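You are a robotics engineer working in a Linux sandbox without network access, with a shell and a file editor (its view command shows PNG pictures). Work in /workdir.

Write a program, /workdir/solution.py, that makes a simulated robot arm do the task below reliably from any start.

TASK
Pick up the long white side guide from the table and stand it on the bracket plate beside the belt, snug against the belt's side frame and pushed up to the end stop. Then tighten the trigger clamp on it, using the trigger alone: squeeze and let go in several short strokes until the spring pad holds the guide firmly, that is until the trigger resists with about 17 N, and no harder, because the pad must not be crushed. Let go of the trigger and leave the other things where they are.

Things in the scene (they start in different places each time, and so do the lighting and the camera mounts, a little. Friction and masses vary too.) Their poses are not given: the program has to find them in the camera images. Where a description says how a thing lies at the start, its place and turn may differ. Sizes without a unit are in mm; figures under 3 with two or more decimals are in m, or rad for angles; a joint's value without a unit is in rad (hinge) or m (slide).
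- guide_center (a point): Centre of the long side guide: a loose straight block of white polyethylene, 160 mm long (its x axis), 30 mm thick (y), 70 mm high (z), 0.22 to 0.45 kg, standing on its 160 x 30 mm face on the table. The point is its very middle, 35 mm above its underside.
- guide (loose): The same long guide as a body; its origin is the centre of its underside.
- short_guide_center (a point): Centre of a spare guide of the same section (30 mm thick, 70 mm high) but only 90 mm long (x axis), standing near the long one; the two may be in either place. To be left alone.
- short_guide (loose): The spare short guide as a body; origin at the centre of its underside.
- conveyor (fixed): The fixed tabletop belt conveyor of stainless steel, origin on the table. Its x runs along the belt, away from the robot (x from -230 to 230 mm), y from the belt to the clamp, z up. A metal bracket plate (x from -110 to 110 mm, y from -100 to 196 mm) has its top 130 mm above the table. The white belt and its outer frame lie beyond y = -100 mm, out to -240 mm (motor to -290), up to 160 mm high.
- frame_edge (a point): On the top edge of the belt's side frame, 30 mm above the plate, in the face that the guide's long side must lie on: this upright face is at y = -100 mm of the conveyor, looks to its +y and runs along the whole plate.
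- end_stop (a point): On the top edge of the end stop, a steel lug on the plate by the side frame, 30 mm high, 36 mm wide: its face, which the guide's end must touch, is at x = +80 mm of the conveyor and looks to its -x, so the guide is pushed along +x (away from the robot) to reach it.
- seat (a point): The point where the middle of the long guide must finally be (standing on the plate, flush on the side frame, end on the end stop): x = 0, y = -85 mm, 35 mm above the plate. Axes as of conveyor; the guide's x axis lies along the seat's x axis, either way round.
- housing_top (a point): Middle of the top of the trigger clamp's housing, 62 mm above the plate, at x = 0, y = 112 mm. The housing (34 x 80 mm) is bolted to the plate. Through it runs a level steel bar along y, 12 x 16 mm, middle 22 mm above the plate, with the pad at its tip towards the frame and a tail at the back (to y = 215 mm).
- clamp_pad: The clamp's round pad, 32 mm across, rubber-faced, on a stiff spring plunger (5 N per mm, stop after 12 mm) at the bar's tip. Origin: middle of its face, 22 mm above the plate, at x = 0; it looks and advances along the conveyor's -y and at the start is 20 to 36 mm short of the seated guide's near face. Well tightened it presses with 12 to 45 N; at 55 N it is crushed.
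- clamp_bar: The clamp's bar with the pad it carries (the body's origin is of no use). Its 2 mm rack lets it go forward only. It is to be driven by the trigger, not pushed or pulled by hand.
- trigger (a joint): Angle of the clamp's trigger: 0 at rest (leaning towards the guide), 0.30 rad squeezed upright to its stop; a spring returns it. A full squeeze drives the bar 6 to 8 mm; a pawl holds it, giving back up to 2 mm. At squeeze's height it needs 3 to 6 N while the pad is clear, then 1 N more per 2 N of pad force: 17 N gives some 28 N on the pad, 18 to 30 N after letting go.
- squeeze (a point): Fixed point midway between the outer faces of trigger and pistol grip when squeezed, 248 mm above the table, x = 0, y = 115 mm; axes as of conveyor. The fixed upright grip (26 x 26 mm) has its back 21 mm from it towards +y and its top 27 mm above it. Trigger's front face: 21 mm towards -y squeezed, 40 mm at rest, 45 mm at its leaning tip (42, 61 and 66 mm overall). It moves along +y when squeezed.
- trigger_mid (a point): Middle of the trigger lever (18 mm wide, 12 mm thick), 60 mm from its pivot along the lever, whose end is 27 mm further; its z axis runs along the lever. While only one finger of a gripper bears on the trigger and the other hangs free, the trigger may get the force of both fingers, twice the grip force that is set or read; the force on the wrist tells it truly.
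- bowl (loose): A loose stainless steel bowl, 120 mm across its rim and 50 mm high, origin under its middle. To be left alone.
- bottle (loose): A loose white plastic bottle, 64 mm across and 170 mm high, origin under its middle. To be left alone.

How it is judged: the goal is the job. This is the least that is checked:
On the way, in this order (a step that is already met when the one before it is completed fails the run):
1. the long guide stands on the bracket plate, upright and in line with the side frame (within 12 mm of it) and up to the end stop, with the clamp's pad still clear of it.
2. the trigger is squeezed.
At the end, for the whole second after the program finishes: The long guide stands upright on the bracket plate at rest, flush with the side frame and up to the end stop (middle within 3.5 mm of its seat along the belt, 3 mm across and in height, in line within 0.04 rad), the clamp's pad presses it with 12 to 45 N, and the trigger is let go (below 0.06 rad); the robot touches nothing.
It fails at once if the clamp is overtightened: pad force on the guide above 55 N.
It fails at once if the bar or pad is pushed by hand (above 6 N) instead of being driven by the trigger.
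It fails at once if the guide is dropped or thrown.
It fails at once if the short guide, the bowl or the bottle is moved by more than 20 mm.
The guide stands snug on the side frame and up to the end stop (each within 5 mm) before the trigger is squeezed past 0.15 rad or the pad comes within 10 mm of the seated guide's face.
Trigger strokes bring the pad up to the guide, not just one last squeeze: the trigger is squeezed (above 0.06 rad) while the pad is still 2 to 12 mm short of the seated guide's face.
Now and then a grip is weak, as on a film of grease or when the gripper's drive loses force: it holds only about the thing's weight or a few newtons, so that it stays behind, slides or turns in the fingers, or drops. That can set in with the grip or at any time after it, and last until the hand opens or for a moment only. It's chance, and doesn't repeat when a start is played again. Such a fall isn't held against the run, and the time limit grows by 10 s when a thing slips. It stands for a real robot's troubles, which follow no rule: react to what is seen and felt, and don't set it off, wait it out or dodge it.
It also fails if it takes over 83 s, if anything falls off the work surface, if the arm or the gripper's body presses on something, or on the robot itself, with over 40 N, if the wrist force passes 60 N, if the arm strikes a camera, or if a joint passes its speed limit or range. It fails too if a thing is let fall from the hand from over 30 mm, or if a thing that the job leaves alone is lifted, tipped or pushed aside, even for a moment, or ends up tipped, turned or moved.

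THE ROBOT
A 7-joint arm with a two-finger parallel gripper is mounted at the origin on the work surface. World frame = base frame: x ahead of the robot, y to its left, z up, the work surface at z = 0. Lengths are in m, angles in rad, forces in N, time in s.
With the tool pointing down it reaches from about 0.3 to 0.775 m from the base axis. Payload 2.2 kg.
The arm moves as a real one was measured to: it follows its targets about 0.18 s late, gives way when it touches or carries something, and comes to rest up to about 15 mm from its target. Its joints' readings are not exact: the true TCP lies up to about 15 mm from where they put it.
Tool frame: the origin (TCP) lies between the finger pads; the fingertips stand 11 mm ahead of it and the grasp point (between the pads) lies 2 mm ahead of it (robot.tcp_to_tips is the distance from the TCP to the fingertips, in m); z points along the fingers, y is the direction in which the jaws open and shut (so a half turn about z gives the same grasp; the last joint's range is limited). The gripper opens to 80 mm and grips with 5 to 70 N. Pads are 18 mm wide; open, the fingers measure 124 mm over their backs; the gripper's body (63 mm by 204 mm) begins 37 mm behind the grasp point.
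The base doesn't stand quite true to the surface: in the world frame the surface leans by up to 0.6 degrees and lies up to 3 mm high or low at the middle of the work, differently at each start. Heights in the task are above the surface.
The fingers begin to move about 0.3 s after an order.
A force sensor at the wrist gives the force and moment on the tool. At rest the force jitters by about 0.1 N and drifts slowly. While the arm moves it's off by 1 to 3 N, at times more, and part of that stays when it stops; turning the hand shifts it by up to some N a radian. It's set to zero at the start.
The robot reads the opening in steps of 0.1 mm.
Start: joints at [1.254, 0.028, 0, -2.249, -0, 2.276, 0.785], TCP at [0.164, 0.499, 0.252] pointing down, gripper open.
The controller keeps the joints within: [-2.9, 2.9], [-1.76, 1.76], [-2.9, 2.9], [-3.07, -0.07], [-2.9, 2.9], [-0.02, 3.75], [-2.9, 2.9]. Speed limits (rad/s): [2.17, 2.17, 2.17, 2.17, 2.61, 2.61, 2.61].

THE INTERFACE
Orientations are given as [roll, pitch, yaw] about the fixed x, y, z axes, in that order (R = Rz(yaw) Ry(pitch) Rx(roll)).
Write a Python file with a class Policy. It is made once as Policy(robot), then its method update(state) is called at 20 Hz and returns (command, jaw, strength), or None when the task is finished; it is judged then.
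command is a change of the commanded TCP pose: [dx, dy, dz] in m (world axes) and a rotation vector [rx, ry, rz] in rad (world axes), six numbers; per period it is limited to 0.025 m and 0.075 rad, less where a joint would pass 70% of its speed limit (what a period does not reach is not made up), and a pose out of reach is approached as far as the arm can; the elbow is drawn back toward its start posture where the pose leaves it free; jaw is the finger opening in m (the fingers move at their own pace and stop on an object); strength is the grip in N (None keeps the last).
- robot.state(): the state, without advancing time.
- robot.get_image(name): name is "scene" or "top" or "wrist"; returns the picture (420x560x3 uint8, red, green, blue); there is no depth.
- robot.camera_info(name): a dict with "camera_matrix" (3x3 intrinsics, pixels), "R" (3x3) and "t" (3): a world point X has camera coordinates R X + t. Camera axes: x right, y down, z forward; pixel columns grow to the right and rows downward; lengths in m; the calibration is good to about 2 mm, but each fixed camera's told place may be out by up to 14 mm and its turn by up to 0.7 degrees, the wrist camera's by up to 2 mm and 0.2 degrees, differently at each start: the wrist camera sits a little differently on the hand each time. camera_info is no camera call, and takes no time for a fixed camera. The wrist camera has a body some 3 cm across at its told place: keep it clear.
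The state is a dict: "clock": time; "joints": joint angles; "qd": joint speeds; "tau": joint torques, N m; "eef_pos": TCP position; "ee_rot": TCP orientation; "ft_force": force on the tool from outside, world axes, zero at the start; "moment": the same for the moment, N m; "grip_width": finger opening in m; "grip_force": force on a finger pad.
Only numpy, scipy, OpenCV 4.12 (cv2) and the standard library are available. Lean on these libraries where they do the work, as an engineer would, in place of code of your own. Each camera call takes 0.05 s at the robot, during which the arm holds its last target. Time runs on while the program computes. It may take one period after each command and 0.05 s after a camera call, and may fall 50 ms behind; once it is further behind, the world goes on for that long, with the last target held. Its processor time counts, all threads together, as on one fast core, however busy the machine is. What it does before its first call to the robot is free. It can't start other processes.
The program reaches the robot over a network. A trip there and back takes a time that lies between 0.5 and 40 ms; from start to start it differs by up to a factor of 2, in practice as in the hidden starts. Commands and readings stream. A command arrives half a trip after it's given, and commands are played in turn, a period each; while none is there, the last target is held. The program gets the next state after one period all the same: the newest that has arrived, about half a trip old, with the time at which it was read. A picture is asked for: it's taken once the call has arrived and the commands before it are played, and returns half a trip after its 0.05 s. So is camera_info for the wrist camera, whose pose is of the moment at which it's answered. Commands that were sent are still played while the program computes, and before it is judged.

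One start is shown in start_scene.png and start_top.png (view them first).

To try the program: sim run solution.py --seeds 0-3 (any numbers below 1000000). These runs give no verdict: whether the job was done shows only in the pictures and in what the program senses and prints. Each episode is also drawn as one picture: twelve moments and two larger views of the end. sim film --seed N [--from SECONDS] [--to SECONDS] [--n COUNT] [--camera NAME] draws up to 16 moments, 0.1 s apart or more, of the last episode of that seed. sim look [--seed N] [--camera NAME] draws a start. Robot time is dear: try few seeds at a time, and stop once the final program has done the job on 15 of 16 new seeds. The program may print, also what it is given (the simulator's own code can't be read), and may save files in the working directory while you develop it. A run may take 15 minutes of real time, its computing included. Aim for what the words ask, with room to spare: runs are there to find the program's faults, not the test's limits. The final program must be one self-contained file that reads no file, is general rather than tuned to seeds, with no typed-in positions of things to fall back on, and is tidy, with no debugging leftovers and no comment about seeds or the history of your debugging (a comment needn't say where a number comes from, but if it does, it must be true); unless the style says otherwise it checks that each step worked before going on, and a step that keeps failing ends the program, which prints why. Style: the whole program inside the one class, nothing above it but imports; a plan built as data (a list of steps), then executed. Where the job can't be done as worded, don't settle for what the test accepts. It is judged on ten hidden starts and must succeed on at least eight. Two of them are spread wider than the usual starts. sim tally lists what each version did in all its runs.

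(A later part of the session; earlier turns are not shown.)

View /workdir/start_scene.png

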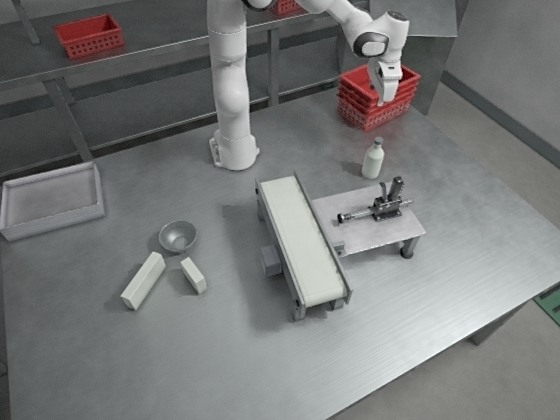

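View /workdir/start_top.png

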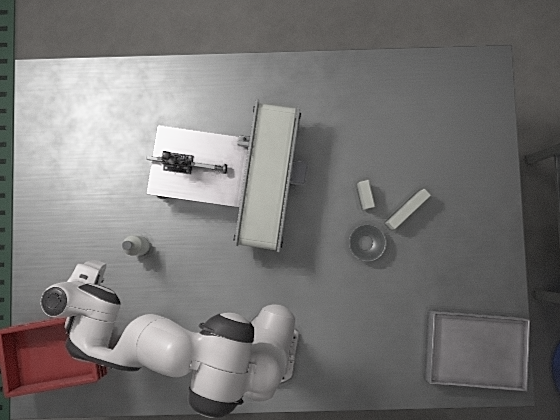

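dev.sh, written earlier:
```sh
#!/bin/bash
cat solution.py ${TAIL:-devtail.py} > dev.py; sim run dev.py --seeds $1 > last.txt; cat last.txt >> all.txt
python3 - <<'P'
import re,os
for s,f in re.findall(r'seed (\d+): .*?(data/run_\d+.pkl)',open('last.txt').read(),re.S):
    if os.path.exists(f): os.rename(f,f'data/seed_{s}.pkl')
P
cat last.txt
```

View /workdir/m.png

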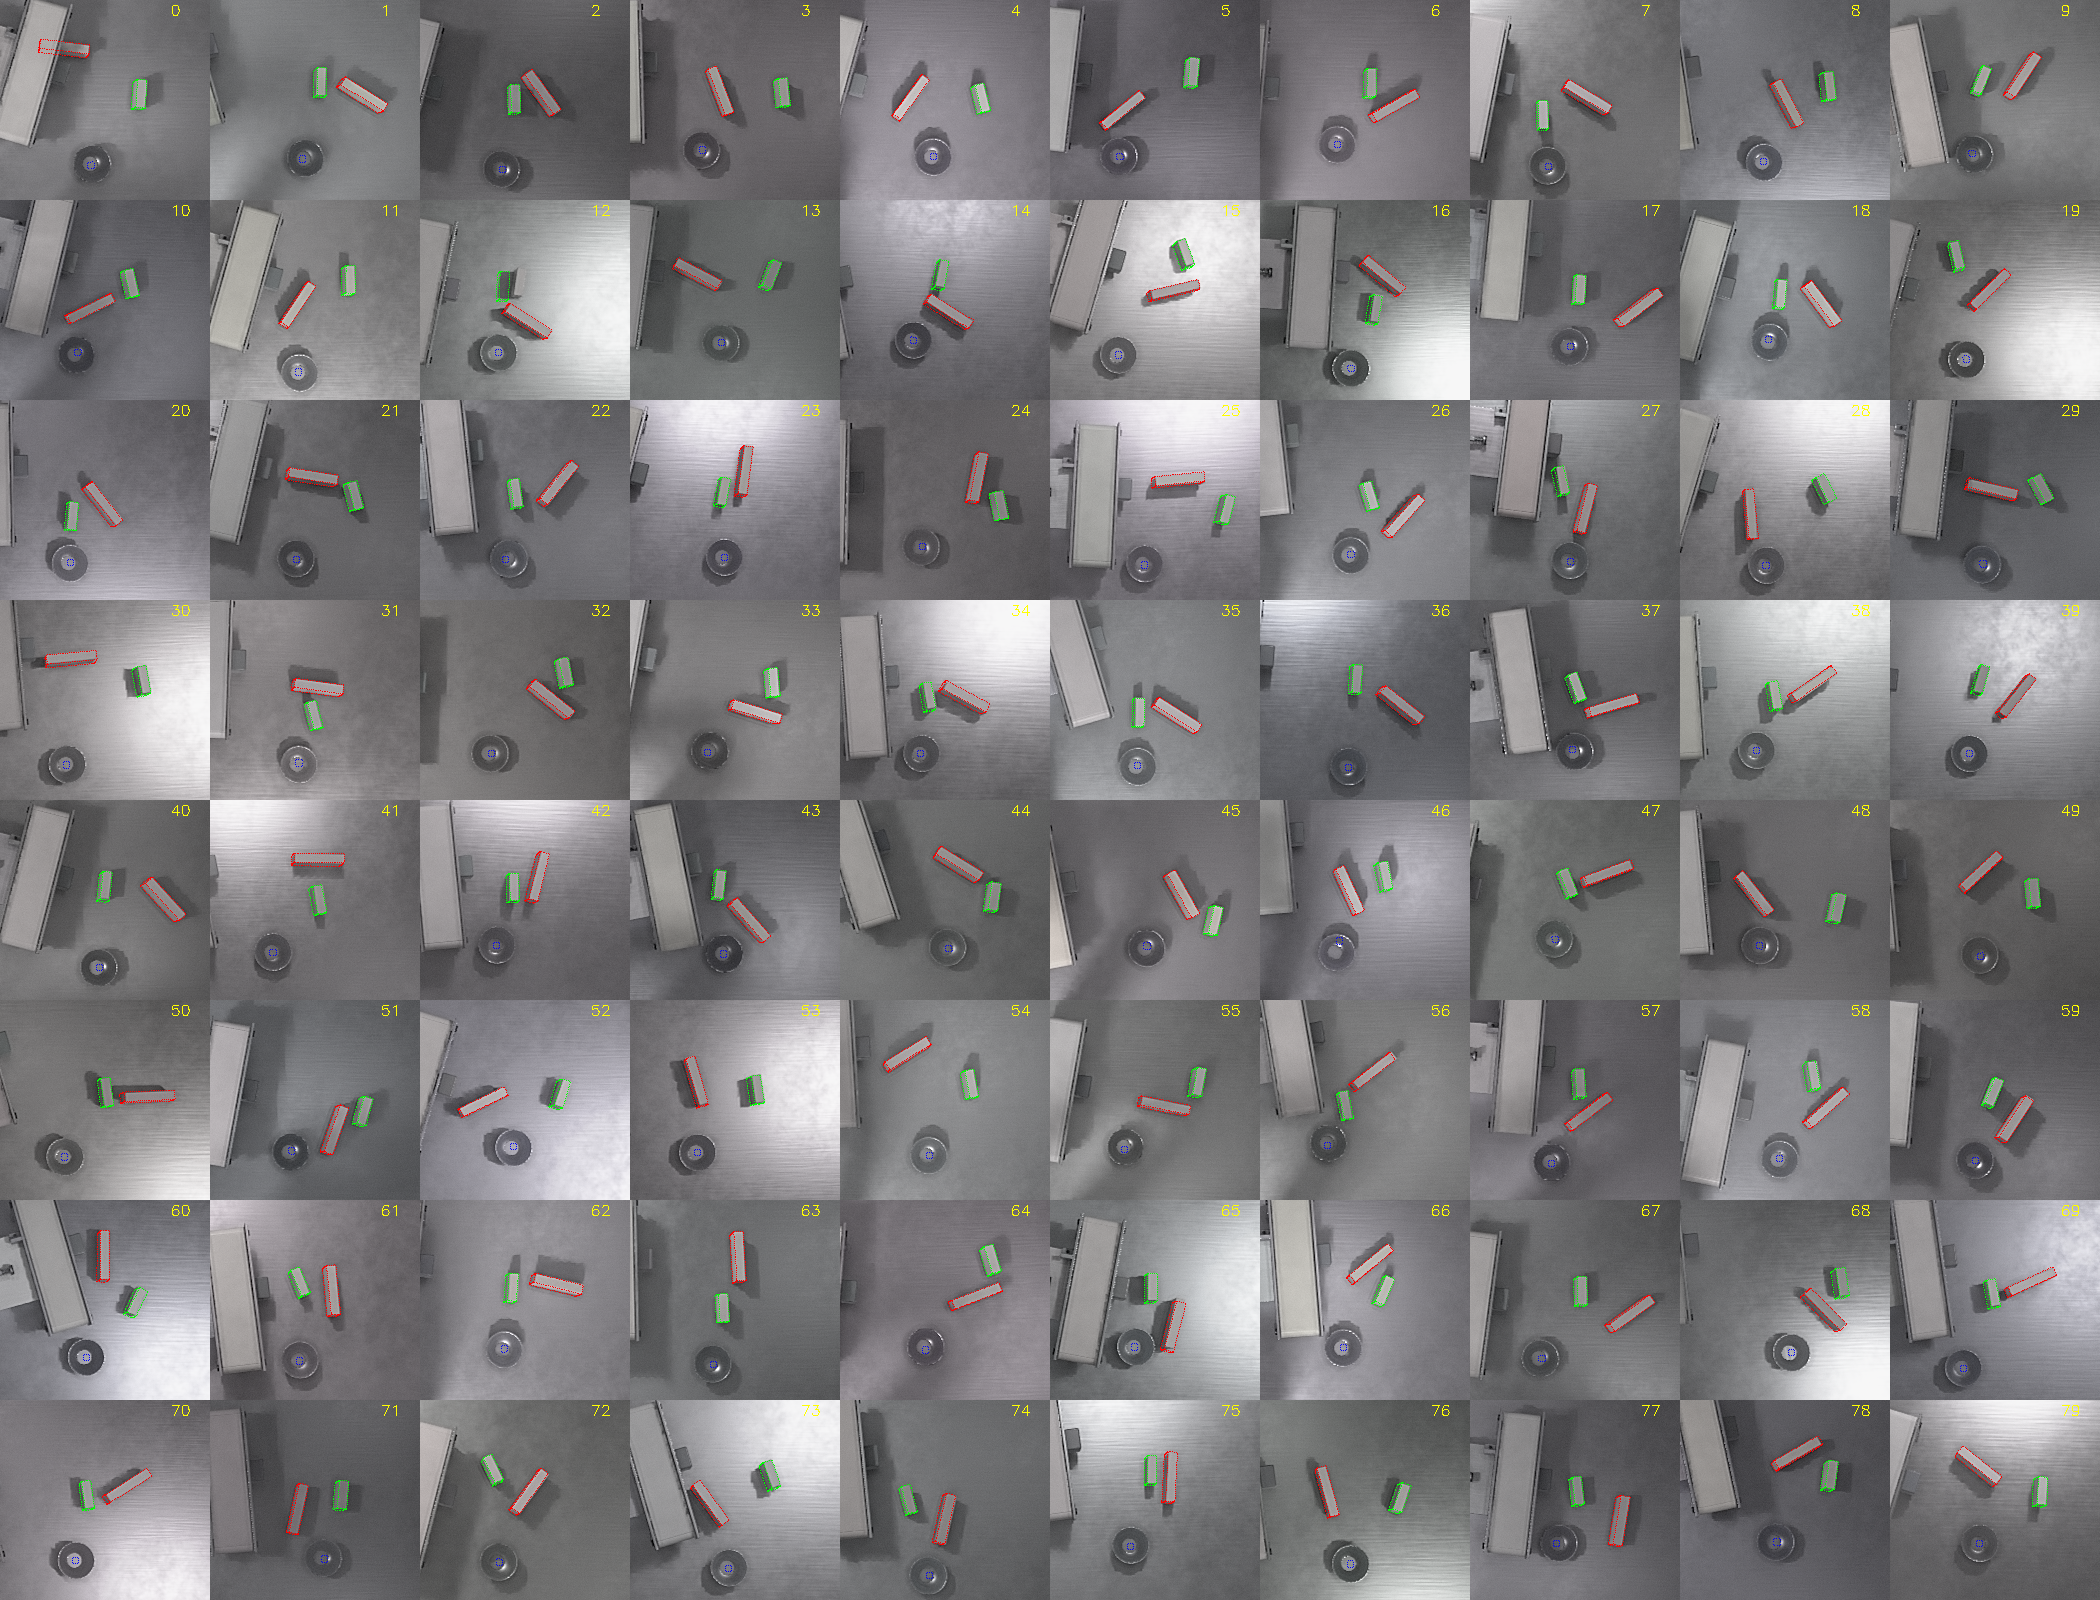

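```bash
cd /workdir; time ./dev.sh 1,3
```

```text
seed 1: ran (28.52 s, 1.41 s of it while the program computed)
  peaks (forces smoothed over 0.04 s; joint_speed as a share of its limit): {'wrist_N': 8.15, 'joint_speed': 0.45}
  printed:
    data/run_1799224115674044.pkl
        0.0-  0.0 survey r=None loc=[-306.1  335.4  249.7] err=[ 0. -0.  0.] F=[-0.  0.  0.] w=80.5 g=0.0
        fit 1.0 [ 0.5769  0.2273  0.0092  0.2795 -0.014  -0.0102]
        0.0-  4.0 measure_conveyor r=None loc=[  3.4  79.5 400.1] err=[-2.5  3.2 -1.8] F=[-0.6  0.4 -0.3] w=80.1 g=0.0
        fit 0.83 [ 0.4893 -0.5304  0.0103  0.9867 -0.0092  0.0433]
        4.0-  8.7 measure_guide r=None loc=[-252.4 -683.4  225.2] err=[2.4 0.9 2.2] F=[ 0.   0.2 -0.2] w=80.1 g=0.0
        8.7- 14.4 grasp r=None loc=[-291.6 -702.    47. ] err=[-0.9  0.1 -1.1] F=[-0.3  0.7  0.6] w=29.7 g=59.7
       14.4- 20.6 carry r=None loc=[ -7.2 -78.2 223.6] err=[ 2.2  0.7 -1.4] F=[ 0.3 -0.4 -4. ] w=29.7 g=59.7
       21.6- 23.9 press r=True loc=[-10.4 -77.8 183.4] err=[-0.5 -0.2  7.3] F=[-4.4 -0.5  4.3] w=29.7 g=59.7
       23.9- 25.9 press r=True loc=[-10.6 -83.3 183.2] err=[-3.3  8.9  4.9] F=[-3.9  5.7  4.9] w=29.7 g=59.6
       25.9- 27.1 press r=True loc=[-10.5 -83.1 183.3] err=[-9.5  4.7  2.8] F=[-6.8  3.   4.5] w=29.7 g=59.6
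       20.6- 27.1 seat r=the guide did not come to rest on the end stop loc=[-10.5 -83.1 183.3] err=[-9.5  4.7  2.8] F=[-6.8  3.   4.5] w=29.7 g=59.6
    27.1 s, seat: the guide did not come to rest on the end stop
       27.1- 27.2 recover_guide r=no recovery loc=[-10.5 -83.1 183.3] err=[-9.5  4.7  2.8] F=[-6.9  2.9  4.5] w=29.7 g=59.6
    Giving up: no recovery
seed 3: ran (51.65 s, 1.2 s of it while the program computed)
  peaks (forces smoothed over 0.04 s; joint_speed as a share of its limit): {'wrist_N': 9.08, 'joint_speed': 0.37}
  printed:
    data/run_1799224115755834.pkl
        0.0-  0.0 survey r=None loc=[-356.7  316.   249.7] err=[0. 0. 0.] F=[0. 0. 0.] w=80.5 g=0.0
        fit 0.97 [ 5.513e-01  2.059e-01  8.500e-03  5.730e-02  5.000e-04 -2.740e-02]
        0.0-  4.0 measure_conveyor r=None loc=[ 11.8  42.1 399.7] err=[-2.2  2.9 -1.6] F=[-0.1  0.1 -0.2] w=80.1 g=0.0
        fit 0.96 [ 0.5024 -0.2927  0.0048  0.3863 -0.0126 -0.0093]
        4.0-  7.0 measure_guide r=None loc=[ -41.  -478.9  233.1] err=[3.1 6.1 1.7] F=[ 0.1  0.2 -0.3] w=80.1 g=0.0
        7.0- 12.4 grasp r=None loc=[ -76.3 -493.8   52.8] err=[0.5 0.5 0.1] F=[-0.4  0.6  0.4] w=29.7 g=59.6
       12.4- 17.2 carry r=None loc=[ -5.3 -77.9 220.3] err=[ 1.6 -0.8 -4.7] F=[ 0.6 -0.4 -3.8] w=29.7 g=59.6
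       18.3- 20.9 press r=True loc=[ -7.5 -77.  183.1] err=[ 0.4 -0.   8. ] F=[-1.  -0.5  4.1] w=29.7 g=59.6
       20.9- 22.8 press r=True loc=[ -7.2 -80.7 183.2] err=[-0.  11.3  3.4] F=[-3.   5.9  4.6] w=29.7 g=59.4
       22.8- 24.3 press r=True loc=[ -6.7 -80.3 184.4] err=[-13.7   6.2   5.6] F=[-6.7  3.5  4. ] w=29.7 g=59.5
       24.3- 25.0 press r=True loc=[ -6.7 -80.2 184.4] err=[-8.   8.4  5.1] F=[-7.7  4.1  4.4] w=29.7 g=59.5
       25.0- 26.3 let_go r=None loc=[  3.9 -89.9 224.3] err=[  4.7   0.8 -11.2] F=[ 0.4 -0.2  3.1] w=50.0 g=0.0
       17.2- 26.3 seat r=None loc=[  3.9 -89.9 224.3] err=[  4.7   0.8 -11.2] F=[ 0.4 -0.2  3.1] w=50.0 g=0.0
        fit 0.93 [ 0.5516  0.206   0.0074  0.0574 -0.0014 -0.0287]
        fit 1.0 [ 0.5523  0.1187  0.1372  0.0481 -0.0207 -0.0055]
    Guide is -0.9 mm along, -0.9 mm across, -0.009 rad from its seat.
       26.3- 28.6 inspect_seat r=None loc=[ 20.9  41.4 412.4] err=[ 0.8 -2.7  1.3] F=[-0.   0.   3.1] w=50.0 g=0.0
       28.6- 32.9 straddle_trigger r=None loc=[ -1.3 102.2 247.6] err=[-1.3 -0.4 -1.4] F=[-0.2  0.  -0. ] w=80.1 g=0.0
       32.9- 33.9 stroke r=None loc=[ -2.  119.2 248.8] err=[-2.3  4.1 -0.3] F=[ 1.2  3.3 -1. ] w=42.0 g=9.0
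       33.9- 34.2 squeeze r=None loc=[ -2.  119.2 248.8] err=[-2.1  1.6 -0.3] F=[ 0.3  3.9 -1.4] w=41.9 g=10.0
       34.9- 35.9 stroke r=None loc=[  2.4 119.4 250.4] err=[2.3 0.3 1.4] F=[ 3.2  0.4 -1. ] w=41.9 g=9.0
       36.6- 37.6 stroke r=None loc=[  0.4 119.4 250.5] err=[0.3 0.1 1.6] F=[ 3.2 -0.2  0.9] w=41.9 g=9.0
       38.3- 39.3 stroke r=None loc=[ -1.7 119.4 250.2] err=[-1.7 -0.   1.2] F=[ 3.   0.5 -0.2] w=41.9 g=9.0
       40.0- 41.0 stroke r=None loc=[ -1.3 119.4 249.2] err=[-1.3 -0.   0.2] F=[ 2.8  0.8 -0.5] w=41.9 g=9.0
       41.7- 42.8 stroke r=None loc=[ -0.3 118.8 250.4] err=[-0.3 -0.6  1.4] F=[5.1 2.2 0.1] w=43.1 g=9.0
       42.8- 43.4 squeeze r=None loc=[ -0.3 119.4 250.4] err=[-0.2 -2.5  1.4] F=[4.3 1.4 1.2] w=41.6 g=17.8
       44.1- 44.9 stroke r=None loc=[-2.000e-01  1.121e+02  2.487e+02] err=[ 0.1 -4.8 -0.3] F=[ 2.  -2.3  1.1] w=56.7 g=8.2
       44.9- 45.9 squeeze r=None loc=[-2.000e-01  1.153e+02  2.487e+02] err=[-0.  -2.5 -0.3] F=[ 5.   1.7 -2.1] w=50.0 g=17.0
    Trigger stands against 16.1 N on stroke 7.
       32.9- 46.6 tighten r=None loc=[  2.  106.2 248.1] err=[ 2.   1.  -0.9] F=[0. 0. 0.] w=74.3 g=0.0
       46.6- 48.6 withdraw r=None loc=[ -2.9 103.2 328.3] err=[-5.  -2.3 -0.8] F=[0.2 0.4 0.4] w=80.1 g=0.0
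    Done at 50.2 s.
seed 1 drawn, picture: /workdir/pics/film_88_1.png
seed 3 drawn, picture: /workdir/pics/film_88_3.png
2 run

real	1m9.390s
user	0m0.094s
sys	0m0.007s
```

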